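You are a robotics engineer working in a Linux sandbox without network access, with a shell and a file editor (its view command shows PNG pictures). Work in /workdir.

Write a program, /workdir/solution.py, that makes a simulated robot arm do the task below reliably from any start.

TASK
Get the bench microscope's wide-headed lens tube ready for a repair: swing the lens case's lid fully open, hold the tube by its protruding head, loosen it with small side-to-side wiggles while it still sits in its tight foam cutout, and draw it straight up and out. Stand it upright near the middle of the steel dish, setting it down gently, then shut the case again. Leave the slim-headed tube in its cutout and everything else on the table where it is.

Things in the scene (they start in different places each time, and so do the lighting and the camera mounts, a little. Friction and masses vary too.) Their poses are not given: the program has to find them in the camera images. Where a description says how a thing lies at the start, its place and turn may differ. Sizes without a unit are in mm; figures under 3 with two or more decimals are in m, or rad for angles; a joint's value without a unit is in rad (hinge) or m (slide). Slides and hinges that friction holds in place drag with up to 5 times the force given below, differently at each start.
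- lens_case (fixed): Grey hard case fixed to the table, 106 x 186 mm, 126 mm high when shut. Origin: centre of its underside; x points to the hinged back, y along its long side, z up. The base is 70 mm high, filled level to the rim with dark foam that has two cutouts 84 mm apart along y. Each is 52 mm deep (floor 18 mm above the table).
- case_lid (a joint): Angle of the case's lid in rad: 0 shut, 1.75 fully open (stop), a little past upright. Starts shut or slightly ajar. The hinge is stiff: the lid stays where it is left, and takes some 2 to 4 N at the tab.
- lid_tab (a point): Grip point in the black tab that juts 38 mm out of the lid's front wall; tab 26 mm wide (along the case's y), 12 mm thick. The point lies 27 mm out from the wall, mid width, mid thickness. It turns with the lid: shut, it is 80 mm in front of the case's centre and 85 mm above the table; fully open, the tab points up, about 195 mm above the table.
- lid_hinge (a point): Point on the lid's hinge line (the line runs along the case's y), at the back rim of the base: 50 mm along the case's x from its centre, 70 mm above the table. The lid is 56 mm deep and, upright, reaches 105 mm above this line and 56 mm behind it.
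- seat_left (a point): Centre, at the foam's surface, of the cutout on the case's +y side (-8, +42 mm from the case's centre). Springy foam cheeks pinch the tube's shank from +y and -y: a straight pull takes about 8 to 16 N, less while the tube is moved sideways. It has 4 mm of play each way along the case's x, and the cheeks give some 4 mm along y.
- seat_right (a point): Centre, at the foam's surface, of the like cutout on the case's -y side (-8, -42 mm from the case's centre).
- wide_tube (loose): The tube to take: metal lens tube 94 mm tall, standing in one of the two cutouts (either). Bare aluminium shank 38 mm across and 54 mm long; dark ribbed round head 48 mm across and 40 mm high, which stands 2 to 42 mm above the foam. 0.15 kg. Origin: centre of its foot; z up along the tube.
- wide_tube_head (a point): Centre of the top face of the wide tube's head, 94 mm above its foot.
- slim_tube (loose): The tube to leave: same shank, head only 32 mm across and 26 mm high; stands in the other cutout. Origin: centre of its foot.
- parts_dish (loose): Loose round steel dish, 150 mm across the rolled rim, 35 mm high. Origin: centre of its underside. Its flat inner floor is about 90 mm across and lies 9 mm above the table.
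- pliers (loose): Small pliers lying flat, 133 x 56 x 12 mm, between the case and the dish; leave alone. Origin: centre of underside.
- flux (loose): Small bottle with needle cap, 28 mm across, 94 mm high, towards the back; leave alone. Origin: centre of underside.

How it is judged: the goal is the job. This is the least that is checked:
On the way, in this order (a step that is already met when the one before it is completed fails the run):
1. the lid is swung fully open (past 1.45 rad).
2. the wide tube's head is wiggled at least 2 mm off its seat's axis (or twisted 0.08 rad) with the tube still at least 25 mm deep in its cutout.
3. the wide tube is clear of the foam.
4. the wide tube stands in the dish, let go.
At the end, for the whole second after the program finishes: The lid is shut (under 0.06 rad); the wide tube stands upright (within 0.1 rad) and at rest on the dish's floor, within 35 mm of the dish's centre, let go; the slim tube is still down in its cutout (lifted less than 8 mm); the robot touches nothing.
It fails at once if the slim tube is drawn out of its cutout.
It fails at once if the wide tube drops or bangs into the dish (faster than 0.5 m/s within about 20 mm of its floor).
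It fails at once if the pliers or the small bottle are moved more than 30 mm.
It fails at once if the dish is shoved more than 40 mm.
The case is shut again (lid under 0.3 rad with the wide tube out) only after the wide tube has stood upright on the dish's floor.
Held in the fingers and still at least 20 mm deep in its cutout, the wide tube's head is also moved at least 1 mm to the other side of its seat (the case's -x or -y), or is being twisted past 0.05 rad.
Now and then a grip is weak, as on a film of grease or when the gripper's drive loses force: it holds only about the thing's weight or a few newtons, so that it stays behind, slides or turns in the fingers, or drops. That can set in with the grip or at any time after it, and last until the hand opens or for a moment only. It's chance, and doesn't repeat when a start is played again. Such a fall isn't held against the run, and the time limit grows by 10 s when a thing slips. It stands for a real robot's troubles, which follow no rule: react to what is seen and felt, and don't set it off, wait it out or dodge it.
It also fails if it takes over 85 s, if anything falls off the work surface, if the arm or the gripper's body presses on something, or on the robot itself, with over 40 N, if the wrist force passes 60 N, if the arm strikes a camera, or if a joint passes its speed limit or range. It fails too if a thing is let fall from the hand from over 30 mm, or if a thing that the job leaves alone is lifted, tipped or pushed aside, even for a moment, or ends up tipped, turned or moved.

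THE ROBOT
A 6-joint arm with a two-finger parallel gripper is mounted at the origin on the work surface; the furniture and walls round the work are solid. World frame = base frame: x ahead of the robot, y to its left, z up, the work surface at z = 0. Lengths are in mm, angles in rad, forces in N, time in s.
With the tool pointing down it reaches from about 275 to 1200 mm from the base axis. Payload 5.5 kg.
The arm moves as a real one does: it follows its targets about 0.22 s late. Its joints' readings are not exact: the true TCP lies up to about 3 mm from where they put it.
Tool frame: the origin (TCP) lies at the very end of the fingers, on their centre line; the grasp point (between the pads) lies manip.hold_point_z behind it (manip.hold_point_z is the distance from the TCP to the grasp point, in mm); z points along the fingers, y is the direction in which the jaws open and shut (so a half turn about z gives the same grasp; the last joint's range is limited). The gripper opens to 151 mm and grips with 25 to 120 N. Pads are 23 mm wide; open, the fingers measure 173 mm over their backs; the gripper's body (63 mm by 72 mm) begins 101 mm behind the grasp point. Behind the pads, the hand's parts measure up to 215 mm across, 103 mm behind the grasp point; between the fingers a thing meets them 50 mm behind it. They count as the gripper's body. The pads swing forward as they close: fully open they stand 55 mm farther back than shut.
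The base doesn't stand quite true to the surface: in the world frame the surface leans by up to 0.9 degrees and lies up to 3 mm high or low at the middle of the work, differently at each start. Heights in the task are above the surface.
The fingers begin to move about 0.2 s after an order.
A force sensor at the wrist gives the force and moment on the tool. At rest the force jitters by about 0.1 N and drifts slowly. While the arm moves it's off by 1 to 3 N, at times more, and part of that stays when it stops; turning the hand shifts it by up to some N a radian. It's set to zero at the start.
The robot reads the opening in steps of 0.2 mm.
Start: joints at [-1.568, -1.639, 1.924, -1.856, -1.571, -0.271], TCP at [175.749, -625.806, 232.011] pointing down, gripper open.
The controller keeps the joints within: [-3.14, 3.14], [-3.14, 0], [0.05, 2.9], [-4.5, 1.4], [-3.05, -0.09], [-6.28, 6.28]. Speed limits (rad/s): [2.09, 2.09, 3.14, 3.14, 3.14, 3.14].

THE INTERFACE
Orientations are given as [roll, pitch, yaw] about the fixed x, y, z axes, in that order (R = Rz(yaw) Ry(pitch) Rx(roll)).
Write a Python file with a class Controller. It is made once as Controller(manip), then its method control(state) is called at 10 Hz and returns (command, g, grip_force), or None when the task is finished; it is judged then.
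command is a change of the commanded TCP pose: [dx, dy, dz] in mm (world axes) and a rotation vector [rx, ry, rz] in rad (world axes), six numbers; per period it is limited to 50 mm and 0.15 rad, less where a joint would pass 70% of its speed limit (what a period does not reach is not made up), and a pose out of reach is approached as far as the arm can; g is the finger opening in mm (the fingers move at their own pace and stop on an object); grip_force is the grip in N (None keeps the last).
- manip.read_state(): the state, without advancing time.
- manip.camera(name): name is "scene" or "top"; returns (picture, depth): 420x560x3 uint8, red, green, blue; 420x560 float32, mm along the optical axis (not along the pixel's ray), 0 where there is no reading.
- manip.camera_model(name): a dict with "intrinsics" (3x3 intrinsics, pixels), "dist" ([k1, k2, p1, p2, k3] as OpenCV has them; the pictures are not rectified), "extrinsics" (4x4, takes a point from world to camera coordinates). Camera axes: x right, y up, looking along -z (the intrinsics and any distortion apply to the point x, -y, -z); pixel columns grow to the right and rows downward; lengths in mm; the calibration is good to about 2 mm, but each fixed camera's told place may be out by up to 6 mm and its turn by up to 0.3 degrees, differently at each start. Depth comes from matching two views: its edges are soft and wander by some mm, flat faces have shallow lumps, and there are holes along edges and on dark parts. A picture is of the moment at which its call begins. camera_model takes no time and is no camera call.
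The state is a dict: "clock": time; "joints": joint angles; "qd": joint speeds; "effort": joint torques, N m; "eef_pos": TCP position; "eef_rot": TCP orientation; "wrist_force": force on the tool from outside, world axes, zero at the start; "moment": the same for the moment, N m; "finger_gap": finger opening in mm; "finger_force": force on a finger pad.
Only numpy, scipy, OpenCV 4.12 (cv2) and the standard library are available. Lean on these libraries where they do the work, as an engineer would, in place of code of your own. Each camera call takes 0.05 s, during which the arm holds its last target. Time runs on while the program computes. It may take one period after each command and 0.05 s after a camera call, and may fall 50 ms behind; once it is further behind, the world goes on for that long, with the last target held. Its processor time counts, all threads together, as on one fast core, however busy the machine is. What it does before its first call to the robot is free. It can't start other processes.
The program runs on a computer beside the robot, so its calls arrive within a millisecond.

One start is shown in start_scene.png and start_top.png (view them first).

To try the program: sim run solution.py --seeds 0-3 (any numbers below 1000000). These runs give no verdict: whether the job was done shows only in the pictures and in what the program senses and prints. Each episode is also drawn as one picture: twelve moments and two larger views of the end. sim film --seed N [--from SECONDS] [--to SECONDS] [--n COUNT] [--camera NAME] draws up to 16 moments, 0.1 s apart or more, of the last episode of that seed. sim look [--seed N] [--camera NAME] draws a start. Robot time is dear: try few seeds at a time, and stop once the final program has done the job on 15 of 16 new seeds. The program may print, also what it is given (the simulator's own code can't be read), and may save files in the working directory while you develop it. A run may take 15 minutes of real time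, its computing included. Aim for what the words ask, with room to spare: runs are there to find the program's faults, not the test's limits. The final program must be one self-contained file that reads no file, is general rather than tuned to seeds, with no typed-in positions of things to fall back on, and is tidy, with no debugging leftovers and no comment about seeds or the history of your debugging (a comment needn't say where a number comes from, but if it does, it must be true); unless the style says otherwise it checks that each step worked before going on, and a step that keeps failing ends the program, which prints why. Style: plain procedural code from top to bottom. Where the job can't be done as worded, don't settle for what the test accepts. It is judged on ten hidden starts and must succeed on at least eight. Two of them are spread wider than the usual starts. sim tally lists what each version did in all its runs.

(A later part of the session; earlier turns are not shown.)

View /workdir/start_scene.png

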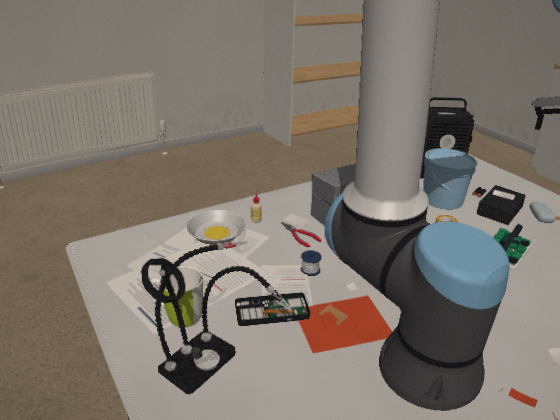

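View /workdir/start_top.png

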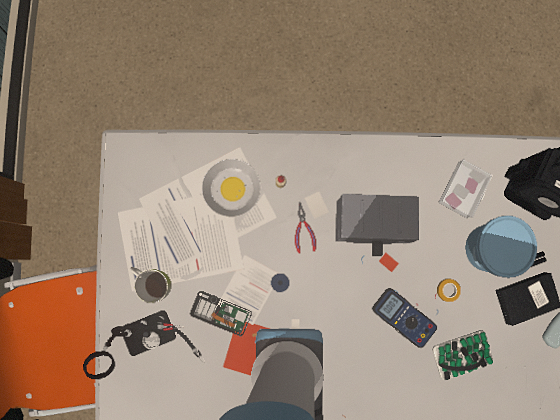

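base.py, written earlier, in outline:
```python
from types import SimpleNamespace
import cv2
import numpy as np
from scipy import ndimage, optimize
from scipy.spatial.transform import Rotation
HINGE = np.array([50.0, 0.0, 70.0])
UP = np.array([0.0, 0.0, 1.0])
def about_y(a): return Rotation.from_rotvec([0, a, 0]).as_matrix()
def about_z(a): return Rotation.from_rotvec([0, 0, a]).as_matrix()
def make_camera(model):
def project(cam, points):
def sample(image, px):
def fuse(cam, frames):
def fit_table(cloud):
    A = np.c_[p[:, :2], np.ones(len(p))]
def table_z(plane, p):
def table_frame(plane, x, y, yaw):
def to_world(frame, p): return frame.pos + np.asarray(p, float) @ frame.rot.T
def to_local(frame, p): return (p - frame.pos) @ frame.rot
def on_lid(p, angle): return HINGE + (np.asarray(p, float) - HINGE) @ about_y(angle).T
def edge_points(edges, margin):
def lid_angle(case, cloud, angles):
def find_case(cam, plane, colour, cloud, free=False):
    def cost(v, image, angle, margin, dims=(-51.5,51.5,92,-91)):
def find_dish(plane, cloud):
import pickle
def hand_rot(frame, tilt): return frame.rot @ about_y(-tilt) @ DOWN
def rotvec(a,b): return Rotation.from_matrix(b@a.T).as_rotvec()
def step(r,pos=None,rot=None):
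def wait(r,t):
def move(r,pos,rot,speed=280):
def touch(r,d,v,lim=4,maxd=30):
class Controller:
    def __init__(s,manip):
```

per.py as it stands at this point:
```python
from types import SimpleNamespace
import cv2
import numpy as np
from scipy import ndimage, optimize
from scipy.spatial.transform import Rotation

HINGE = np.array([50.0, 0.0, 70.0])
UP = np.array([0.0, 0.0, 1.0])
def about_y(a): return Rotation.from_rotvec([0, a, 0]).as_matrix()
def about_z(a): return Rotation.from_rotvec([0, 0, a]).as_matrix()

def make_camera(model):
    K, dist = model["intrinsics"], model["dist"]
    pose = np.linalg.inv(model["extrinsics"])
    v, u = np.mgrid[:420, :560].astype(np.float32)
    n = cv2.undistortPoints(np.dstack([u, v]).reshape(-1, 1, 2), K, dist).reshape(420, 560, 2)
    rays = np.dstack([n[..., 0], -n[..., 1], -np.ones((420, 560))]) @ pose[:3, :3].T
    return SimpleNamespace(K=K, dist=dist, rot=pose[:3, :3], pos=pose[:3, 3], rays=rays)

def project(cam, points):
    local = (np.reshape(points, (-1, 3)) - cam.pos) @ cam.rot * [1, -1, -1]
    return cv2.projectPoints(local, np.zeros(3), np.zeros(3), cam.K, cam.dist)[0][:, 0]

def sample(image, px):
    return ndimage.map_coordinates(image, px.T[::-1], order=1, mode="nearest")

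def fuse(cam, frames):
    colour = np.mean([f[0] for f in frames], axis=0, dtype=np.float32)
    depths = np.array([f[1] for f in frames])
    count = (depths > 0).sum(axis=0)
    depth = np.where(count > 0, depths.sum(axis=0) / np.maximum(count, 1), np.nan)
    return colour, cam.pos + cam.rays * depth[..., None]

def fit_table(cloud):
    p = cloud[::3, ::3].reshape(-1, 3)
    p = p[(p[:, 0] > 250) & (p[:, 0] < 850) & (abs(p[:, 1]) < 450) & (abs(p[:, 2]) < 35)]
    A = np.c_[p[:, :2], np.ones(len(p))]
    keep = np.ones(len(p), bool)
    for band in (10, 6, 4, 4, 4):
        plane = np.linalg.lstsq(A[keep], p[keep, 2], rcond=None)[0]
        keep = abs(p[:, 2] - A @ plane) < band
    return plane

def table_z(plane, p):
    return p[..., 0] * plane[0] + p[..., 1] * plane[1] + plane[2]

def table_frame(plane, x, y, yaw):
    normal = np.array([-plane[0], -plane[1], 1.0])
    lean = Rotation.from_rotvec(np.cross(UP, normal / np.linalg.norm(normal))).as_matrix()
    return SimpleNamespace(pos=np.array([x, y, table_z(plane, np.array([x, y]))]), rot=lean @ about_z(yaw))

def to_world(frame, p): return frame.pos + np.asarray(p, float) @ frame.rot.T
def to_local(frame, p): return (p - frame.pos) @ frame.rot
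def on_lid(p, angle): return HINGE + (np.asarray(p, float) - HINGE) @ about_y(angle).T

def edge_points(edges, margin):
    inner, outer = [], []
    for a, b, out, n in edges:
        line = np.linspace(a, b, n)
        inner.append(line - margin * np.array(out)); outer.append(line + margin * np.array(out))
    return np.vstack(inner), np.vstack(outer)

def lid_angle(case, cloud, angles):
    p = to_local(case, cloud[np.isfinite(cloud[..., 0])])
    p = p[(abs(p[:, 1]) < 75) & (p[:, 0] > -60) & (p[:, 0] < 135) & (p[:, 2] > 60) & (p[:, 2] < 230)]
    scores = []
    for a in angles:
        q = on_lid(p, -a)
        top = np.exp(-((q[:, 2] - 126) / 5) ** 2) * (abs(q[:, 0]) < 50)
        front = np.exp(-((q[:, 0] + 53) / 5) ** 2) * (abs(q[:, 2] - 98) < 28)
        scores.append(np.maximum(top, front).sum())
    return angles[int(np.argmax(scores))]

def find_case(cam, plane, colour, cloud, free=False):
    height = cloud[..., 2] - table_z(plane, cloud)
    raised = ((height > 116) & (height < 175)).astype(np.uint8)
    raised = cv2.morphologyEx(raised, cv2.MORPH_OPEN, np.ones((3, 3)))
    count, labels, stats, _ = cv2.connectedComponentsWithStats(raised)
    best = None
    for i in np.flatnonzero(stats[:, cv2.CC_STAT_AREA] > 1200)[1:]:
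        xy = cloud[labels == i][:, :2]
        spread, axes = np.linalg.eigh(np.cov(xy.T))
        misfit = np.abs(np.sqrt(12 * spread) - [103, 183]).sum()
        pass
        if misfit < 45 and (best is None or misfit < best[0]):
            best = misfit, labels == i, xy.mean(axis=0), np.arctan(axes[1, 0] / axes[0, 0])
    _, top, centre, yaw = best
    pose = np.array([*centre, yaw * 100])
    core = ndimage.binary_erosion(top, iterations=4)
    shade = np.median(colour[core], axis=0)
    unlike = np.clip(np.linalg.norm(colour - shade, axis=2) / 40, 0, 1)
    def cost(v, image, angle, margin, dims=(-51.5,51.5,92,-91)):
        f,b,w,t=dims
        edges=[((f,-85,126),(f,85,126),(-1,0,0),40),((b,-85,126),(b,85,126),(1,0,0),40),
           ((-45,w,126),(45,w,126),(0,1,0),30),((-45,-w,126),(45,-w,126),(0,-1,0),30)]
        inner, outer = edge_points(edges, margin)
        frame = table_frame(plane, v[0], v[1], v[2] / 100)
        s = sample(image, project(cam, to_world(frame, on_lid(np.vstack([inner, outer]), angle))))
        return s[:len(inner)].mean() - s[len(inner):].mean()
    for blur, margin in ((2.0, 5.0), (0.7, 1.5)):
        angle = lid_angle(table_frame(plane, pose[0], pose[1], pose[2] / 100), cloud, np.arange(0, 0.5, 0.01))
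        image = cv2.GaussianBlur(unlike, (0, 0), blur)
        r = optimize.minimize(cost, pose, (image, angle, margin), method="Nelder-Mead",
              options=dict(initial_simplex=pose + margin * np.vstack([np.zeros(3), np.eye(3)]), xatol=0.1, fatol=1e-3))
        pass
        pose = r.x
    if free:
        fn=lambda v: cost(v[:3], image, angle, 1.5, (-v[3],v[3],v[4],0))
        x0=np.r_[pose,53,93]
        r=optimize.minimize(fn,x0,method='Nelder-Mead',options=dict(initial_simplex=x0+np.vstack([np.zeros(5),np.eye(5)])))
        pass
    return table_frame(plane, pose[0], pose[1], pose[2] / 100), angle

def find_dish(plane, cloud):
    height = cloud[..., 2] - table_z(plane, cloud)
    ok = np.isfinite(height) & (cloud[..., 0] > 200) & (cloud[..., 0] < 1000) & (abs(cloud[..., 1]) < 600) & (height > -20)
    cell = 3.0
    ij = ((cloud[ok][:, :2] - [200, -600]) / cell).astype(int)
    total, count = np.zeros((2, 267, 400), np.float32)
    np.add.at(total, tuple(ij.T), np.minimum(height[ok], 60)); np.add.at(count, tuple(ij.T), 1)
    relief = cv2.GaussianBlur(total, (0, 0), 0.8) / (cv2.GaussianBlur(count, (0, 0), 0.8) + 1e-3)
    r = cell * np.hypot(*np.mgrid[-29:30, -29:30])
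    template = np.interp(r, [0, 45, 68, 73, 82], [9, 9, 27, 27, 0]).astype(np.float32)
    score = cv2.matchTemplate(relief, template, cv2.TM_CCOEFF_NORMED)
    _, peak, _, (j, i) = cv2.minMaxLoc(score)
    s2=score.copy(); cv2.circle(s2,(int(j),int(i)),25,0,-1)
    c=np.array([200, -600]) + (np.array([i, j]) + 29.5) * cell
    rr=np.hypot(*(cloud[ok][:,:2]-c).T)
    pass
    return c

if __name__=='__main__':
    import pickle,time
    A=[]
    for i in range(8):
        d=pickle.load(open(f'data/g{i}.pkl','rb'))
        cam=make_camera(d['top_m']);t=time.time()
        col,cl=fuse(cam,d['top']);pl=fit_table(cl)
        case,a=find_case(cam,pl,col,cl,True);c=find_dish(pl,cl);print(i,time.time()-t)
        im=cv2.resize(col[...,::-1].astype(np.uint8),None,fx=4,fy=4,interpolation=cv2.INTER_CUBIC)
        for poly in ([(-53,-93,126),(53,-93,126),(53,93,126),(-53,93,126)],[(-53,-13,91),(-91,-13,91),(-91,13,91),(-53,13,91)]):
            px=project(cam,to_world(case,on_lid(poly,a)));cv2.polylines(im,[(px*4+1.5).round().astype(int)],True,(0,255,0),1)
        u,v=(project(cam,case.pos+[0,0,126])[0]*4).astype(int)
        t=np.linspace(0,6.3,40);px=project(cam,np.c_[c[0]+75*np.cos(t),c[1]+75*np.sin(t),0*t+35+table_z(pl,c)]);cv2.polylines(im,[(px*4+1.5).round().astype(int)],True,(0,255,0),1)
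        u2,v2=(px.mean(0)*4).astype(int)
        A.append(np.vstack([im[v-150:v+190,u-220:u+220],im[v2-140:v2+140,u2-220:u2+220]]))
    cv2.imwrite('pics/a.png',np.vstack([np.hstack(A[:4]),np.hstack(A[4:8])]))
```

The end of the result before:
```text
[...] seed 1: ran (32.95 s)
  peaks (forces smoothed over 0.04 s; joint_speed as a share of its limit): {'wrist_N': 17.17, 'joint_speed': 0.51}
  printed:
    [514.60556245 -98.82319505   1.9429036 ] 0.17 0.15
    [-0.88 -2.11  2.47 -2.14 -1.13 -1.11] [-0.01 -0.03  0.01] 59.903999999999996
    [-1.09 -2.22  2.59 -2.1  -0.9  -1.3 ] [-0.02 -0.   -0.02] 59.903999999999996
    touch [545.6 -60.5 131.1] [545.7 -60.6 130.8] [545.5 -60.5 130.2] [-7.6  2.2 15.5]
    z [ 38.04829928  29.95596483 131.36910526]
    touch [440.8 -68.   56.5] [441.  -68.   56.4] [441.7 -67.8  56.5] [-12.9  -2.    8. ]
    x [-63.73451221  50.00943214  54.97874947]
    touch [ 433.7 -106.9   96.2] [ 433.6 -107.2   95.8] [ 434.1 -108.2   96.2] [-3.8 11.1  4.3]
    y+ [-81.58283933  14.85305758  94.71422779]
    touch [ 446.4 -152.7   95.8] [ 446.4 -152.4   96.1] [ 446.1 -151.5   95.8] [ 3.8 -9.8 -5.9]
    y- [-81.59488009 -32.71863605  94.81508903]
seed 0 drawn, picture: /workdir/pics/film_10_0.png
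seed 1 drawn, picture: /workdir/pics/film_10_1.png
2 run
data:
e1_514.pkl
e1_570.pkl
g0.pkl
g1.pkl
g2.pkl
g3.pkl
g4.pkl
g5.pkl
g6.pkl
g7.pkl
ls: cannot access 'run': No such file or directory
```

```bash
cd /workdir; cat > v3.py <<'E'
from base import *
np.set_printoptions(suppress=True,linewidth=200,precision=2)
A=[]
for f in ('570','514'):
    D=pickle.load(open(f'data/e1_{f}.pkl','rb'));cam=make_camera(D['cam']);row=[]
    for k in range(2):
        st,fr,sc=D['hand%d'%k];col,cl=fuse(cam,fr)
        R=Rotation.from_euler('xyz',st['eef_rot']).as_matrix()
        u,v=project(cam,st['eef_pos'])[0].astype(int)
        im=cv2.resize(col[...,::-1].astype(np.uint8),None,fx=6,fy=6,interpolation=cv2.INTER_CUBIC)
        for s in (1,-1):
            px=project(cam,st['eef_pos']+np.array([[-11.5,30*s,-6],[11.5,30*s,-6],[11.5,41*s,-6],[-11.5,41*s,-6]])@R.T);cv2.polylines(im,[(px*6+2.5).round().astype(int)],True,(0,255,0),1)
        row.append(im[(v-30)*6:(v+70)*6,(u-60)*6:(u+60)*6])
    A.append(np.hstack(row))
L=D['log']
print(L[5:60:2,:10])
i=np.flatnonzero(L[:,-1]==1)[-18:];print(L[i][:,[0,3,6,7,8,9]])
i=np.flatnonzero(L[:,-1]==1)[:18];print(L[i][:,[0,13,15]].T)
cv2.imwrite('pics/a.png',np.vstack(A))
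E
python3 v3.py
```

View /workdir/pics/a.png

View /workdir/pics/film_10_0.png

```text
[[   0.65  263.85 -525.39  259.42  204.33 -593.95  240.81   -0.69   -0.73   -1.22]
 [   0.85  303.38 -480.34  271.72  241.49 -552.73  252.38   -0.77   -0.61   -0.76]
 [   1.05  326.88 -453.56  279.03  281.93 -507.02  264.94   -0.44    0.34    1.08]
 [   1.25  331.1  -448.03  279.41  312.85 -471.    274.66    0.96    1.13    0.41]
 [   1.45  339.77 -432.53  274.8   326.91 -453.8   278.68    0.98    0.42    0.04]
 [   1.65  356.34 -402.9   265.97  334.88 -441.22  276.96   -0.5     0.26    0.06]
 [   1.85  379.33 -361.78  253.72  347.72 -418.78  270.7     0.36   -0.16    1.97]
 [   2.05  406.7  -312.82  239.14  367.22 -384.38  260.58   -0.2    -0.07    0.51]
 [   2.25  436.03 -260.37  223.52  392.14 -340.36  247.44    1.46    0.51   -0.41]
 [   2.45  464.7  -209.09  208.25  420.33 -290.49  232.39   -0.18   -0.74    0.57]
 [   2.65  490.17 -163.54  194.68  449.27 -239.17  216.85    0.46    1.05    1.  ]
 [   2.85  510.17 -127.77  184.02  476.29 -190.91  202.33    0.53    0.68    0.02]
 [   3.05  522.93 -104.95  177.23  498.95 -149.88  190.11   -0.15   -0.2    -0.8 ]
 [   3.25  527.31  -97.11  174.89  515.29 -119.73  181.32    0.56    1.7    -0.86]
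 [   3.45  527.31  -97.11  174.89  524.05 -103.2   176.53    0.08    1.14    0.32]
 [   3.65  527.31  -97.11  174.89  526.68  -98.25  175.19   -0.01    0.67   -0.28]
 [   3.85  527.31  -97.11  174.89  527.2   -97.3   174.93   -0.04    0.85   -0.09]
 [   4.05  527.31  -97.11  174.89  527.3   -97.14  174.91   -0.19    0.75    0.05]
 [   4.4   527.31  -97.11  174.89  527.27  -96.96  175.      1.08    1.06    1.49]
 [   4.6   527.31  -97.11  174.89  526.25  -95.94  174.03   -0.6     0.18   -0.01]
 [   4.8   527.31  -97.11  174.89  526.83  -96.8   174.45   -0.34    0.66    0.16]
 [   5.    527.31  -97.11  174.89  527.21  -97.08  174.79   -0.27    0.37    0.28]
 [   5.2   527.87  -96.01  173.83  527.29  -97.11  174.88   -0.12    0.65    0.29]
 [   5.55  531.9   -87.96  166.11  527.41  -96.49  174.18   -0.64    0.13    0.05]
 [   5.75  538.07  -75.63  154.28  528.33  -91.08  168.91   -1.07    1.19   -0.41]
 [   5.95  543.5   -64.8   143.88  531.56  -81.01  159.09   -1.36    0.5     0.12]
 [   6.15  545.64  -60.51  139.77  537.92  -70.67  148.91    1.14    1.12    0.42]
 [   6.35  545.64  -60.51  139.77  543.39  -63.41  142.22    1.01    1.17   -0.36]]
[[  9.95 138.17 130.95  -5.5    2.51  11.24]
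 [ 10.05 139.18 131.89   0.5    0.86  -0.  ]
 [ 10.15 142.11 134.4    0.56   0.57   0.51]
 [ 10.25 146.59 136.88   1.07   0.75   0.19]
 [ 10.35 152.09 139.37   1.5    0.47   0.02]
 [ 10.45 157.94 142.72   1.13   0.81   0.67]
 [ 10.55 163.44 147.16   0.84  -0.08  -0.63]
 [ 10.65 167.92 152.47   0.75   0.48  -0.58]
 [ 10.75 170.85 157.96  -0.03   1.01  -0.61]
 [ 10.85 171.86 163.    -1.17   1.45   0.84]
 [ 10.95 167.48 167.04  -0.44   1.17   1.11]
 [ 11.05 155.01 169.46  -1.24   0.56   1.14]
 [ 11.15 136.35 168.99  -0.13   0.55   0.88]
 [ 11.25 114.33 163.39   0.29   0.87   1.53]
 [ 11.35  92.32 151.9    0.33   1.5    1.1 ]
 [ 11.45  73.66 135.32   0.23   0.18   0.3 ]
 [ 11.55  61.18 115.81  -0.09   0.09   0.9 ]
 [ 11.65  56.81  96.19  -0.08  -0.06  -0.39]]
[[ 5.2   5.45  5.55  5.65  5.75  5.85  5.95  6.05  6.15  6.25  6.35  6.45  6.55  6.65  6.75  6.85  6.95  7.05]
 [59.9  59.9  59.9  45.7  29.76 13.63  0.38  0.    0.   -0.    0.    0.    0.    0.    0.   -0.    0.    0.  ]
 [ 0.    0.    0.    0.    0.    0.    0.    0.    0.    0.    0.    0.    0.    0.    0.    0.    0.    0.  ]]
```

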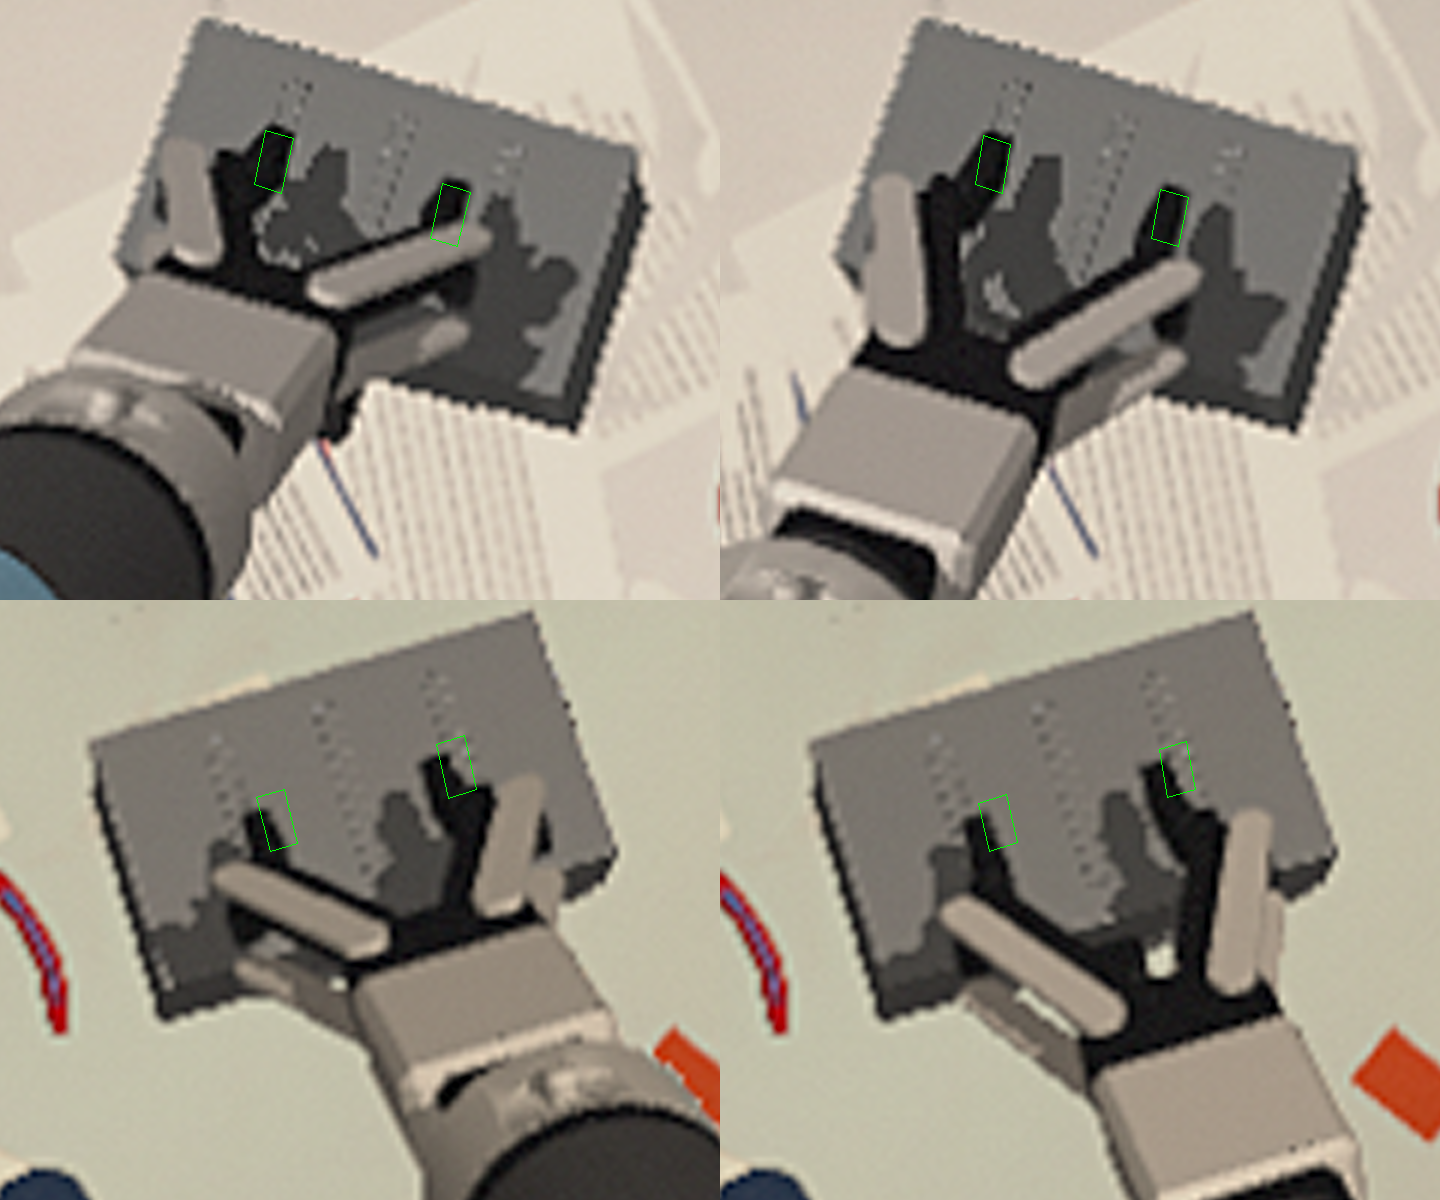

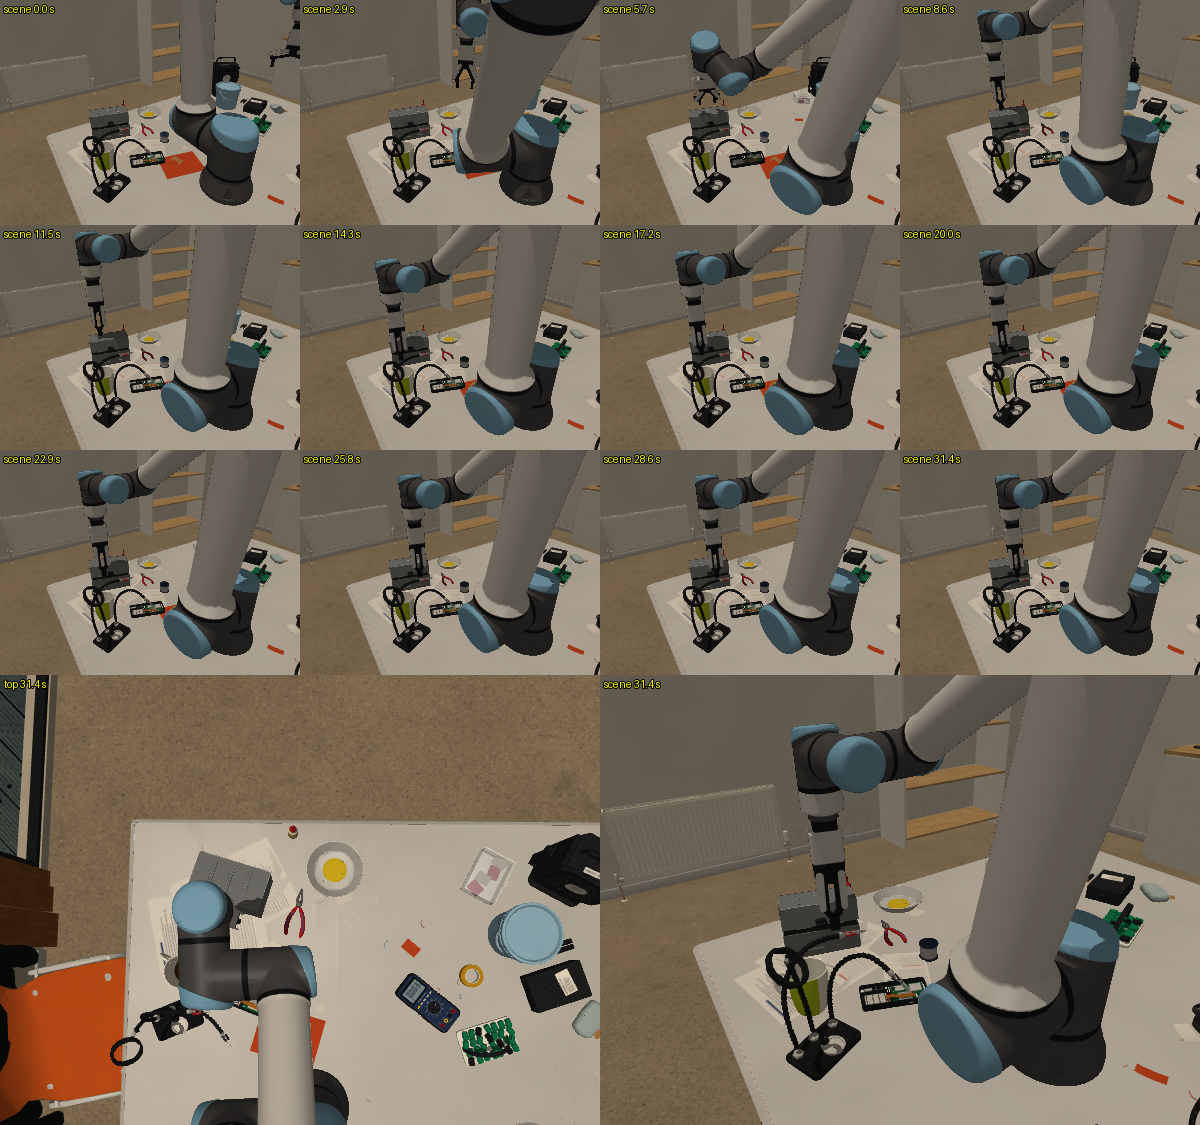

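```bash
cd /workdir; cat > solution.py <<'E'
"""Open the lens case, wiggle the wide tube out, stand it in the dish and shut the case.

Lengths are in mm, angles in rad, forces in N. Whatever moves the arm is a generator that
yields one command per control period; job() near the end runs the steps in order.
"""
from types import SimpleNamespace

import cv2
import numpy as np
from scipy import ndimage, optimize
from scipy.spatial.transform import Rotation

PERIOD = 0.1
ARM_LAG = 0.25
UP = np.array([0.0, 0.0, 1.0])
HAND_DOWN = np.diag([1.0, -1.0, -1.0])
FINGER_LINK = 80.0          # radius of the arc on which the pads swing
YIELD_GAIN = 0.014          # mm per N and period by which the hand gives way
TRAVEL_HEIGHT = 260.0
LOOK_POSE = np.array([340.0, 0.0, TRAVEL_HEIGHT])   # hand drawn in, out of the top camera's way
TRIES = 3

# The case, in its own frame, with the lid shut.
HINGE = np.array([50.0, 0.0, 70.0])
TAB_GRIP = np.array([-81.0, 0.0, 85.0])
TAB_WIDTH = 26.0
LID_TOP = 126.0
LID_OPEN = 1.75
FOAM_TOP = 70.0
SEAT_FLOOR = 18.0
SEATS = np.array([[-8.0, 42.0, SEAT_FLOOR], [-8.0, -42.0, SEAT_FLOOR]])

TUBE_HEIGHT = 94.0
HEAD_WIDTH = 48.0
HEAD_GRIP = 79.0            # height of the grasp point above the tube's foot
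DISH_FLOOR = 9.0


class Failure(Exception):
    """A step cannot be done; the message says why."""


# ---------------------------------------------------------------- geometry

def about_y(angle):
    return Rotation.from_rotvec([0, angle, 0]).as_matrix()


def about_z(angle):
    return Rotation.from_rotvec([0, 0, angle]).as_matrix()


def turn_between(rot_from, rot_to):
    return Rotation.from_matrix(rot_to @ rot_from.T).as_rotvec()


def table_z(plane, points):
    return points[..., 0] * plane[0] + points[..., 1] * plane[1] + plane[2]


def table_frame(plane, x, y, yaw):
    """A frame that stands on the table at x, y."""
    lean = Rotation.from_rotvec([plane[1], -plane[0], 0]).as_matrix()
    return SimpleNamespace(pos=np.array([x, y, table_z(plane, np.array([x, y]))]),
                           rot=lean @ about_z(yaw))


def to_world(frame, points):
    return frame.pos + np.asarray(points, float) @ frame.rot.T


def to_local(frame, points):
    return (points - frame.pos) @ frame.rot


def on_lid(points, angle):
    """Where points of the shut lid lie when it is opened by angle."""
    return HINGE + (np.asarray(points, float) - HINGE) @ about_y(angle).T


def hand_rot(frame, tilt=0.0):
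    """Jaws along the frame's y; fingers down, tilted towards the frame's x."""
    return frame.rot @ about_y(-tilt) @ HAND_DOWN


def pad_setback(gap):
    return FINGER_LINK - np.sqrt(FINGER_LINK ** 2 - (gap / 2) ** 2)


def tcp_for(robot, point, rot, width):
    """The TCP position that puts the pads on point when they hold a thing of this width."""
    return point + rot[:, 2] * (robot.manip.hold_point_z + pad_setback(width))


# ---------------------------------------------------------------- seeing

def make_camera(model):
    matrix, dist = model["intrinsics"], model["dist"]
    pose = np.linalg.inv(model["extrinsics"])
    rows, cols = np.mgrid[:420, :560].astype(np.float32)
    flat = cv2.undistortPoints(np.dstack([cols, rows]).reshape(-1, 1, 2), matrix, dist)
    flat = flat.reshape(420, 560, 2)
    rays = np.dstack([flat[..., 0], -flat[..., 1], -np.ones_like(rows)]) @ pose[:3, :3].T
    return SimpleNamespace(matrix=matrix, dist=dist, rot=pose[:3, :3], pos=pose[:3, 3], rays=rays)


def project(cam, points):
    local = (np.reshape(points, (-1, 3)) - cam.pos) @ cam.rot * [1, -1, -1]
    return cv2.projectPoints(local, np.zeros(3), np.zeros(3), cam.matrix, cam.dist)[0][:, 0]


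def sample(image, pixels):
    return ndimage.map_coordinates(image, pixels.T[::-1], order=1, mode="nearest")


def take_view(robot, cam):
    """Three top pictures averaged: colour, and world points (NaN where there is no depth)."""
    pictures, depths = zip(*[robot.manip.camera("top") for _ in range(3)])
    count = np.count_nonzero(depths, axis=0)
    depth = np.where(count > 0, np.sum(depths, axis=0) / np.maximum(count, 1), np.nan)
    return SimpleNamespace(colour=np.mean(pictures, axis=0, dtype=np.float32),
                           cloud=cam.pos + cam.rays * depth[..., None])


def fit_table(view):
    """The table as z = a x + b y + c."""
    p = view.cloud[::3, ::3].reshape(-1, 3)
    p = p[(p[:, 0] > 250) & (p[:, 0] < 850) & (abs(p[:, 1]) < 450) & (abs(p[:, 2]) < 35)]
    terms = np.c_[p[:, :2], np.ones(len(p))]
    keep = np.ones(len(p), bool)
    for band in (10, 6, 4, 4, 4):
        plane = np.linalg.lstsq(terms[keep], p[keep, 2], rcond=None)[0]
        keep = abs(p[:, 2] - terms @ plane) < band
    return plane


def measure_lid(case, view):
    """The lid angle at which its top and front wall explain the most depth points."""
    p = to_local(case, view.cloud.reshape(-1, 3))
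    p = p[(abs(p[:, 1]) < 80) & (p[:, 0] > -65) & (p[:, 0] < 135) & (p[:, 2] > 85) & (p[:, 2] < 230)]
    angles = np.arange(0, LID_OPEN + 0.05, 0.01)
    support = []
    for angle in angles:
        q = on_lid(p, -angle)
        top = np.exp(-((q[:, 2] - LID_TOP) / 5) ** 2) * (abs(q[:, 0]) < 50)
        front = np.exp(-((q[:, 0] + 53) / 5) ** 2) * (abs(q[:, 2] - 98) < 28)
        support.append(np.maximum(top, front).sum())
    if max(support) < 200:
        raise Failure("the lid cannot be seen")
    return min(angles[np.argmax(support)], LID_OPEN)


def find_case(cam, plane, view):
    """The case's frame: a raised patch of the lid's size, refined on the lid's colour edges."""
    height = view.cloud[..., 2] - table_z(plane, view.cloud)
    raised = ndimage.binary_opening((height > 116) & (height < 175), np.ones((3, 3)))
    _, labels, stats, _ = cv2.connectedComponentsWithStats(raised.astype(np.uint8))
    best_misfit, lid = 45.0, None
    for label in 1 + np.flatnonzero(stats[1:, cv2.CC_STAT_AREA] > 1200):
        xy = view.cloud[labels == label][:, :2]
        spread, axes = np.linalg.eigh(np.cov(xy.T))
        misfit = np.abs(np.sqrt(12 * spread) - [100, 180]).sum()
        if misfit < best_misfit:
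            best_misfit, lid = misfit, labels == label
            pose = np.array([*xy.mean(axis=0), 100 * np.arctan(axes[1, 0] / axes[0, 0])])
    if lid is None:
        raise Failure("the lens case is not in view")

    shade = np.median(view.colour[ndimage.binary_erosion(lid, iterations=4)], axis=0)
    unlike = np.clip(np.linalg.norm(view.colour - shade, axis=2) / 40, 0, 1)

    def frame_at(pose):     # yaw is in 0.01 rad, so that all three move the edges alike
        return table_frame(plane, pose[0], pose[1], pose[2] / 100)

    def outline(grow, angle):
        front = np.linspace([-51.5 - grow, -85, LID_TOP], [-51.5 - grow, 85, LID_TOP], 40)
        side = np.linspace([-45, 92 + grow, LID_TOP], [45, 92 + grow, LID_TOP], 30)
        return on_lid(np.vstack([front, front * [-1, 1, 1], side, side * [1, -1, 1]]), angle)

    def edge_cost(pose, image, inner, outer):
        inside, outside = (sample(image, project(cam, to_world(frame_at(pose), line))).mean()
                           for line in (inner, outer))
        return inside - outside

    for blur, margin in ((2.0, 5.0), (0.7, 1.5)):
        angle = measure_lid(frame_at(pose), view)
        args = cv2.GaussianBlur(unlike, (0, 0), blur), outline(-margin, angle), outline(margin, angle)
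        simplex = pose + margin * np.vstack([np.zeros(3), np.eye(3)])
        pose = optimize.minimize(edge_cost, pose, args, method="Nelder-Mead",
                                 options={"initial_simplex": simplex, "xatol": 0.1, "fatol": 1e-3}).x
    return frame_at(pose)


MAP_CORNER, MAP_CELL, MAP_SHAPE = np.array([200.0, -600.0]), 3.0, (267, 400)


def height_map(plane, view):
    """Heights above the table on a grid of world x (rows) and y (columns); NaN where unseen."""
    p = view.cloud.reshape(-1, 3)
    height = p[:, 2] - table_z(plane, p)
    cell = (p[:, :2] - MAP_CORNER) / MAP_CELL
    keep = (height > -20) & (cell >= 0).all(axis=1) & (cell < MAP_SHAPE).all(axis=1)
    index = np.ravel_multi_index(cell[keep].astype(int).T, MAP_SHAPE)
    total, count = (ndimage.gaussian_filter(
        np.bincount(index, weights, np.prod(MAP_SHAPE)).reshape(MAP_SHAPE), 0.8)
        for weights in (height[keep], np.ones(len(index))))
    return np.where(count > 0.05, total / np.maximum(count, 0.05), np.nan)


def find_dish(plane, view):
    """The dish's frame, from the best match of its floor and rim in the height map."""
    relief = np.minimum(np.nan_to_num(height_map(plane, view)), 60).astype(np.float32)
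    radius = MAP_CELL * np.hypot(*np.mgrid[-29:30, -29:30])
    profile = np.interp(radius, [0, 48, 66, 73, 84], [8, 8, 23, 23, 0]).astype(np.float32)
    _, match, _, (col, row) = cv2.minMaxLoc(cv2.matchTemplate(relief, profile, cv2.TM_CCOEFF_NORMED))
    if match < 0.6:
        raise Failure("the dish is not in view")
    return table_frame(plane, *(MAP_CORNER + (np.array([row, col]) + 29.5) * MAP_CELL), 0.0)


def camera_error(cam, view, tcp, rot, gap):
    """The level shift that brings the seen fingertips to where the arm has them, or None."""
    zoom, half = 4, 32
    corner = project(cam, tcp)[0].round().astype(int) - half
    grey = view.colour[corner[1]:corner[1] + 2 * half, corner[0]:corner[0] + 2 * half].mean(axis=2)
    black = np.percentile(grey, 3)
    grey = cv2.resize(grey, None, fx=zoom, fy=zoom, interpolation=cv2.INTER_LINEAR)
    dark = np.clip((2.4 - grey / black) / 1.0, 0, 1).astype(np.float32)     # shadows are lighter

    def canvas(points):
        pixels = project(cam, tcp + np.array(points) @ rot.T)
        return ((pixels - corner + 0.5) * zoom - 0.5).round().astype(np.int32)

    tip = -pad_setback(gap)
    fingers, window = np.zeros((2, *dark.shape), np.float32)
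    for side in (-1, 1):
        box = [(x, side * (gap / 2 + y), tip - z) for x in (-11, 11) for y in (0, 11) for z in (0, 40)]
        cv2.fillConvexPoly(fingers, cv2.convexHull(canvas(box)), 1.0)
        cv2.circle(window, canvas([(8, side * (gap / 2 + 5), tip)])[0].tolist(), 6 * zoom, 1.0, -1)
    reach = 9 * zoom
    middle = slice(reach, -reach), slice(reach, -reach)
    misfit = cv2.matchTemplate(dark, fingers[middle], cv2.TM_SQDIFF, mask=window[middle])
    worst = (fingers * window).sum()
    least, _, place, _ = cv2.minMaxLoc(misfit)
    if least > 0.6 * worst:
        return None
    expected = project(cam, tcp)[0]
    pixels_per_mm = (project(cam, tcp + np.eye(3)[:2]) - expected).T
    return np.append(-np.linalg.solve(pixels_per_mm, (np.array(place) - reach) / zoom), 0.0)


def top_height(frame, view, spot, radius):
    """Height, in frame, of what stands within radius of spot."""
    p = to_local(frame, view.cloud.reshape(-1, 3))
    z = p[np.hypot(p[:, 0] - spot[0], p[:, 1] - spot[1]) < radius, 2]
    return np.percentile(z, 70) if len(z) > 10 else np.nan


def find_wide_seat(case, view):
    """The seat whose tube's head is the taller and broader one."""
    p = to_local(case, view.cloud.reshape(-1, 3))
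    p = p[(p[:, 2] > FOAM_TOP + 15) & (p[:, 2] < 150)]
    bulk = [np.sum(p[np.hypot(*(p - seat)[:, :2].T) < 30, 2] - FOAM_TOP) for seat in SEATS]
    print("bulk", bulk, [top_height(case, view, seat, 14) for seat in SEATS])
    if max(bulk) <= 1.3 * min(bulk):
        raise Failure("the two tubes cannot be told apart")
    return SEATS[np.argmax(bulk)]


# ---------------------------------------------------------------- moving

def measured_pose(robot):
    return robot.state["eef_pos"], Rotation.from_euler("xyz", robot.state["eef_rot"]).as_matrix()


def felt(robot):
    return robot.state["wrist_force"] - robot.force_zero


def zero_force(robot):
    robot.force_zero = robot.state["wrist_force"].copy()


def step(robot, pos, rot):
    """Command this TCP pose for one period."""
    change = np.r_[pos - robot.pos, turn_between(robot.rot, rot)]
    robot.pos, robot.rot = pos, rot
    yield change, robot.gap, robot.grip


def wait(robot, seconds):
    for _ in range(round(seconds / PERIOD)):
        yield from step(robot, robot.pos, robot.rot)


def move(robot, pos, rot, speed=270.0):
    """A smooth straight move at this mean speed, given up if the hand runs into something."""
    start_pos, start_rot = robot.pos, robot.rot
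    turn = turn_between(start_rot, rot)
    distance = np.linalg.norm(pos - start_pos)
    seconds = max(distance / speed, np.sqrt(distance / 250), np.linalg.norm(turn) / 0.8, PERIOD)
    count = int(np.ceil(seconds / PERIOD))
    for share in (1 - np.cos(np.pi * np.arange(1, count + 1) / count)) / 2:
        if np.linalg.norm(felt(robot)) > 40:
            yield from step(robot, *measured_pose(robot))
            raise Failure("the hand ran into something")
        yield from step(robot, start_pos + share * (pos - start_pos),
                        Rotation.from_rotvec(share * turn).as_matrix() @ start_rot)


def arrive(robot, pos, rot, speed=270.0):
    """Move through free space, come to rest, and make up what the joints' limits held back."""
    for _ in range(TRIES):
        yield from move(robot, pos, rot, speed)
        yield from wait(robot, 0.3)
        for _ in range(10):
            if np.abs(robot.state["qd"]).max() < 0.012:
                break
            yield from wait(robot, PERIOD)
        now_pos, now_rot = measured_pose(robot)
        if np.linalg.norm(now_pos - pos) < 1.5 and np.linalg.norm(turn_between(now_rot, rot)) < 0.01:
            zero_force(robot)
            return
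        robot.pos, robot.rot = now_pos, now_rot
    raise Failure(f"the arm does not reach {pos.round()}")


def at_height(pos, z):
    return np.array([pos[0], pos[1], z])


def look(robot, cam):
    """Draw the hand up and in, and take a view of the whole work."""
    yield from move(robot, at_height(robot.pos, max(robot.pos[2], TRAVEL_HEIGHT - 30)), robot.rot)
    yield from arrive(robot, LOOK_POSE, HAND_DOWN)
    return take_view(robot, cam)


def holding(robot, width):
    return abs(robot.state["finger_gap"] - width) < 3.5


def grasp(robot, width, grip):
    """Close lightly, centre the hand on the thing, then squeeze. True if it is as wide as expected."""
    jaws = robot.rot[:, 1]
    robot.gap, robot.grip = width + 6, 25.0
    yield from wait(robot, 0.2)
    robot.gap = 0.0
    yield from wait(robot, 0.3)
    for count in range(20):
        push = felt(robot) @ jaws
        if count >= 3 and abs(push) < 2.0:
            break
        yield from step(robot, robot.pos + 1.5 * YIELD_GAIN * push * jaws, robot.rot)
    robot.grip = grip
    yield from wait(robot, 0.3)
    return holding(robot, width)


def release(robot, gap):
    robot.gap = gap
    for _ in range(15):
        yield from wait(robot, PERIOD)
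        if robot.state["finger_gap"] > gap - 2:
            return
    raise Failure("the fingers do not open")


# ---------------------------------------------------------------- the steps

def align_camera(robot, cam, case):
    """Show the fingertips to the camera, against the plain lid, and return the camera's error."""
    sight = to_local(case, cam.pos) - [0, 0, 190]
    rot = hand_rot(case, 0.55 - np.arctan2(sight[0], sight[2]))
    robot.gap = 60.0
    for spot in ([5, 0, 190], [5, 25, 205], [5, -25, 220]):
        yield from arrive(robot, to_world(case, spot), rot)
        error = camera_error(cam, take_view(robot, cam), *measured_pose(robot), robot.state["finger_gap"])
        if error is not None:
            return error
    raise Failure("the camera does not find the fingertips")


def tab_pose(robot, case, angle):
    """TCP pose on the tab. The hand turns with the lid; it leans less the nearer the base it is."""
    reach = np.linalg.norm(to_world(case, TAB_GRIP)[:2])
    rot = hand_rot(case, np.clip((reach - 300) / 400, 0.2, 0.75) - angle)
    return tcp_for(robot, to_world(case, on_lid(TAB_GRIP, angle)), rot, TAB_WIDTH), rot


def swing_to_stop(robot, case, angle, goal):
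    """Lead the held tab round the hinge, giving way sideways. True once the stop at goal is felt."""
    way = np.sign(goal - angle)
    shift = robot.pos - tab_pose(robot, case, angle)[0]
    rate, drags = 0.0, []
    while way * (angle - goal) < 0.12 and holding(robot, TAB_WIDTH):
        arm = case.rot @ (on_lid(TAB_GRIP, angle - way * rate * ARM_LAG) - HINGE)
        ahead = way * np.cross(case.rot[:, 1], arm) / np.linalg.norm(arm)
        force = felt(robot)
        drags.append(-force @ ahead)
        left = way * (goal - angle)
        stopped = left < 0.12 and len(drags) > 6 and drags[-1] > np.median(drags[-12:]) + 7
        if stopped or drags[-1] > 42:
            yield from step(robot, measured_pose(robot)[0] - 0.5 * ahead, robot.rot)
            return stopped
        shift = shift + YIELD_GAIN * (force + drags[-1] * ahead)
        rate = min(rate + 0.08, 0.55, max(0.04, 2.5 * (left - 0.04)))
        angle += way * rate * PERIOD
        pos, rot = tab_pose(robot, case, angle)
        yield from step(robot, pos + shift, rot)
    return False


def swing_lid(robot, cam, case, angle, goal):
    """Swing the lid from angle to its stop at goal; returns the view that confirms it."""
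    for _ in range(TRIES + 1):
        pos, rot = tab_pose(robot, case, angle)
        standoff = pos - 50 * rot[:, 2]
        robot.gap = 50.0
        if angle > 0.4:
            yield from move(robot, at_height(standoff, TRAVEL_HEIGHT), rot)
        yield from move(robot, standoff, rot)
        yield from arrive(robot, pos, rot, 70.0)
        stopped = False
        if (yield from grasp(robot, TAB_WIDTH, 60.0)):
            stopped = yield from swing_to_stop(robot, case, angle, goal)
        yield from release(robot, 50.0)
        yield from move(robot, robot.pos - 45 * robot.rot[:, 2], robot.rot)
        yield from move(robot, at_height(robot.pos, TRAVEL_HEIGHT), robot.rot)
        view = yield from look(robot, cam)
        angle = measure_lid(case, view)
        report(robot, f"lid seen at {angle:.2f} rad, stop {'felt' if stopped else 'not felt'}")
        if abs(angle - goal) < (0.09 if stopped else 0.025):
            return view
    raise Failure(f"the lid does not reach {goal} rad")


def wiggle(robot, case):
    """Rock the held tube from side to side in its cutout. True if it went far enough both ways."""
    centre, offsets = robot.pos, []
    for axis in (1, 0):
        side = case.rot[:, axis]
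        for phase in np.linspace(0, 4 * np.pi, 25)[1:]:
            yield from step(robot, centre + 4.0 * np.sin(phase) * side, robot.rot)
            offsets.append((measured_pose(robot)[0] - centre) @ side)
    print(np.round(offsets,1))
    return holding(robot, HEAD_WIDTH)


def draw_tube(robot, case, seat):
    """Grip the head, loosen the tube and draw it clear of the case. True if it is in the hand."""
    rot = hand_rot(case)
    pos = tcp_for(robot, to_world(case, seat + HEAD_GRIP * UP), rot, HEAD_WIDTH)
    up = case.rot[:, 2]
    robot.gap = 66.0
    yield from move(robot, pos + 130 * up, rot)
    yield from move(robot, pos + 45 * up, rot)
    yield from arrive(robot, pos, rot, 70.0)
    if not (yield from grasp(robot, HEAD_WIDTH, 60.0)):
        return False
    if not (yield from wiggle(robot, case)):
        return False
    yield from move(robot, robot.pos + 60 * up, rot, 35.0)
    yield from move(robot, robot.pos + 55 * up, rot)
    return holding(robot, HEAD_WIDTH)


def stand_in_dish(robot, dish):
    """Carry the tube over the dish and lower it until the floor is felt. True if it was set down."""
    rot = robot.rot
    pos = tcp_for(robot, to_world(dish, (DISH_FLOOR + HEAD_GRIP) * UP), rot, HEAD_WIDTH)
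    up = dish.rot[:, 2]
    yield from move(robot, at_height(pos, robot.pos[2]), rot)
    yield from arrive(robot, pos + 32 * up, rot)
    while holding(robot, HEAD_WIDTH):
        left = (robot.pos - pos) @ up
        if felt(robot) @ up > 3.0:
            print("contact", (measured_pose(robot)[0] - pos) @ up)
            yield from step(robot, measured_pose(robot)[0] + 0.3 * up, rot)
            return True
        if left < -14:
            break
        yield from step(robot, robot.pos - (14.0 if left > 7 else 4.0) * PERIOD * up, rot)
    return False


def report(robot, text):
    print(f"{robot.state['clock']:5.1f} s  {text}")


def job(robot):
    cam = make_camera(robot.manip.camera_model("top"))
    view = take_view(robot, cam)
    plane = fit_table(view)
    case, dish = find_case(cam, plane, view), find_dish(plane, view)
    angle = measure_lid(case, view)

    # The table's height is known better than the camera's; the fingertips give the rest.
    error = -table_z(plane, (case.pos + dish.pos) / 2) * UP
    for thing in (cam, case, dish):
        thing.pos = thing.pos + error
    yield from move(robot, at_height(robot.pos, TRAVEL_HEIGHT), robot.rot)
    error = yield from align_camera(robot, cam, case)
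    for thing in (cam, case, dish):
        thing.pos = thing.pos + error
    plane[2] += case.pos[2] - table_z(plane, case.pos)
    report(robot, f"case at {case.pos.round()}, lid at {angle:.2f} rad, dish at {dish.pos.round()} {error}")

    view = yield from swing_lid(robot, cam, case, angle, LID_OPEN)
    seat = find_wide_seat(case, view)
    ok = yield from draw_tube(robot, case, seat)
    report(robot, f"drawn {ok}")
    ok = yield from stand_in_dish(robot, dish)
    report(robot, f"set {ok}")
    yield from release(robot, 75.0)
    view = yield from look(robot, cam)
    print(top_height(dish, view, [0, 0], 14))
    yield from swing_lid(robot, cam, case, LID_OPEN, 0.0)
    report(robot, "done")


class Controller:
    def __init__(self, manip):
        self.robot = SimpleNamespace(manip=manip, state=manip.read_state(), gap=60.0, grip=25.0)
        self.robot.pos, self.robot.rot = measured_pose(self.robot)
        zero_force(self.robot)
        self.commands = job(self.robot)

    def control(self, state):
        self.robot.state = state
        try:
            return next(self.commands, None)
        except Failure as failure:
            report(self.robot, f"giving up: {failure}")
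            return None
E
cat > wrap.txt <<'E'

import pickle as _pk, types as _ty
_C=Controller
class Controller(_C):
    def __init__(s,manip):
        s.D={'log':[],'frames':[],'cam':manip.camera_model('top')}
        def camera(n):
            f=manip.camera(n); s.D['frames'].append((s.robot.state,f)); return f
        m=SimpleNamespace(camera=camera,camera_model=manip.camera_model,read_state=manip.read_state,hold_point_z=manip.hold_point_z)
        super().__init__(m)
    def control(s,st):
        r=s.robot
        g=s.commands;names=[]
        try: c=super().control(st)
        except Exception:
            import traceback;traceback.print_exc();c=None
        while g is not None and g.gi_frame is not None:
            names.append(g.gi_code.co_name)
            if g.gi_code.co_name=='job':
                for k in ('case','dish','plane'):
                    if k in g.gi_frame.f_locals: s.D[k]=g.gi_frame.f_locals[k]
                s.D['campos']=g.gi_frame.f_locals['cam'].pos
            g=g.gi_yieldfrom
        s.D['log'].append((st,r.pos,r.rot,r.gap,r.grip,r.force_zero,'/'.join(names[1:-1])))
        if c is None:
            n='data/r_%d.pkl'%abs(s.D['cam']['extrinsics'][2,3]*10);print(n)
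            _pk.dump(s.D,open(n,'wb'))
        return c
E
cat > t1.py <<'E'
from solution import *
import pickle
def mk(frames,cam):
    it=iter(frames*3); return take_view(SimpleNamespace(manip=SimpleNamespace(camera=lambda n:next(it))),cam)
if __name__=='__main__':
  for f in ('570','514'):
    D=pickle.load(open(f'data/e1_{f}.pkl','rb'));cam=make_camera(D['cam'])
    v=mk(D['f0'],cam);pl=fit_table(v);case=find_case(cam,pl,v);print(case.pos,measure_lid(case,v),find_dish(pl,v).pos)
    cam.pos=cam.pos-table_z(pl,np.array([550,0]))*UP
    for k in range(2):
        st,fr,sc=D['hand%d'%k]
        e=camera_error(cam,mk(fr,cam),*measured_pose(SimpleNamespace(state=st)),60);print(e if e is None else e@case.rot)
E
python3 t1.py
```

```text
[570.46652741 213.25078852   3.94468424] 0.11 [852.5        181.5          2.30439397]
[-1.65277111 -0.52641923 -0.007591  ]
[-1.10188232 -0.35096318 -0.00506077]
[514.61158494 -98.86712881   1.94255559] 0.17 [519.5        253.5          3.79878309]
[ 6.15706205 -7.23007572  0.16762389]
[ 6.37695495 -8.48698939  0.18361291]
```

```bash
cd /workdir; python3 - <<'E'
s=open('solution.py').read()
a=s.index("    _, match, _, (col, row)");b=s.index("        raise Failure(\"the dish is not")
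s=s[:a]+'''    inside = (radius < 87).astype(np.float32)
    misfit, _, (col, row), _ = cv2.minMaxLoc(cv2.matchTemplate(relief, profile, cv2.TM_SQDIFF, mask=inside))
    if misfit > inside.sum() * 8 ** 2:
'''+s[b:]
open('solution.py','w').write(s)
E
python3 t1.py; python3 - <<'E'
import sys;sys.path.insert(0,'/workdir')
from t1 import *
for i in range(8):
    d=pickle.load(open(f'/workdir/data/g{i}.pkl','rb'));cam=make_camera(d['top_m']);v=mk(d['top'],cam);pl=fit_table(v)
    c=find_case(cam,pl,v);print(c.pos.round(1),measure_lid(c,v),find_dish(pl,v).pos.round())
E
cat solution.py wrap.txt > dev.py; sim run dev.py --seeds 0-1
```

```text
[570.46652741 213.25078852   3.94468424] 0.11 [624.5        -58.5          0.68191956]
[-1.65277111 -0.52641923 -0.007591  ]
[-1.10188232 -0.35096318 -0.00506077]
[514.61158494 -98.86712881   1.94255559] 0.17 [519.5        253.5          3.79878309]
[ 6.15706205 -7.23007572  0.16762389]
[ 6.37695495 -8.48698939  0.18361291]
[ 536.6 -160.2   -7.4] 0.05 [574. 206.  -6.]
[514.6 -98.9   1.9] 0.17 [520. 254.   4.]
[601.  224.4   1.6] 0.15 [ 552. -202.   -4.]
[570.5 213.3   3.9] 0.11 [624. -58.   1.]
[ 474.8 -274.9  -11.4] 0.01 [636. 128.  -6.]
[ 4.978e+02  1.369e+02 -2.000e-01] 0.0 [ 540. -110.   -1.]
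[474.6 162.3   5.6] 0.08 [ 528. -182.    4.]
[ 524.2 -158.4    2.1] 0.0 [456. 122.   6.]
seed 0: ran (52.33 s, 0.08 s of it while the program computed)
  peaks (forces smoothed over 0.04 s; joint_speed as a share of its limit): {'wrist_N': 29.78, 'joint_speed': 0.67}
  printed:
      4.5 s  case at [570. 213.   2.], lid at 0.11 rad, dish at [624. -59.  -2.] [-0.57079674 -0.0098386   0.        ]
     16.4 s  lid seen at 1.75 rad, stop felt
    bulk [np.float64(12765.519967186643), np.float64(2523.9137489274126)] [np.float64(111.07888788499088), np.float64(96.30075393821136)]
    [ 0.3  0.9  1.9  2.7  3.   2.7  1.8  0.4 -1.  -2.  -2.3 -2.1 -1.1  0.2
      1.6  2.6  2.9  2.7  1.8  0.4 -1.  -2.  -2.3 -2.1  0.3  0.7  1.7  2.5
      2.8  2.5  1.8  0.9 -0.2 -1.3 -1.7 -1.4 -0.8  0.1  1.2  2.3  2.7  2.4
      1.8  0.9 -0.2 -1.3 -1.7 -1.4]
     27.7 s  drawn True
    contact 2.9536881045507313
     33.2 s  set True
    98.99588425044197
     50.9 s  lid seen at 0.00 rad, stop felt
     50.9 s  done
    data/r_13618.pkl
seed 1: ran (51.42 s, 0.07 s of it while the program computed)
  peaks (forces smoothed over 0.04 s; joint_speed as a share of its limit): {'wrist_N': 34.53, 'joint_speed': 0.6}
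  printed:
      3.4 s  case at [ 523. -105.   -1.], lid at 0.17 rad, dish at [528. 248.   1.] [ 8.32001724 -5.83085157  0.        ]
     14.6 s  lid seen at 1.75 rad, stop felt
    bulk [np.float64(2550.185937927362), np.float64(13308.042464340499)] [np.float64(97.38857180656437), np.float64(113.11039249607978)]
    [-0.4  0.   1.1  1.9  2.2  1.9  0.9 -0.4 -1.8 -2.8 -3.1 -2.9 -2.1 -0.7
      0.8  1.8  2.2  1.9  0.9 -0.5 -1.8 -2.8 -3.1 -2.9  0.2  0.7  1.5  2.3
      2.6  2.3  1.7  0.7 -0.3 -1.3 -1.8 -1.5 -0.9  0.   1.2  2.1  2.5  2.2
      1.6  0.7 -0.4 -1.3 -1.7 -1.5]
     25.6 s  drawn True
    contact -2.164996519854046
     32.6 s  set True
    101.80271230885863
     50.0 s  lid seen at 0.00 rad, stop felt
     50.0 s  done
    data/r_13742.pkl
seed 0 drawn, picture: /workdir/pics/film_12_0.png
seed 1 drawn, picture: /workdir/pics/film_12_1.png
2 run
```

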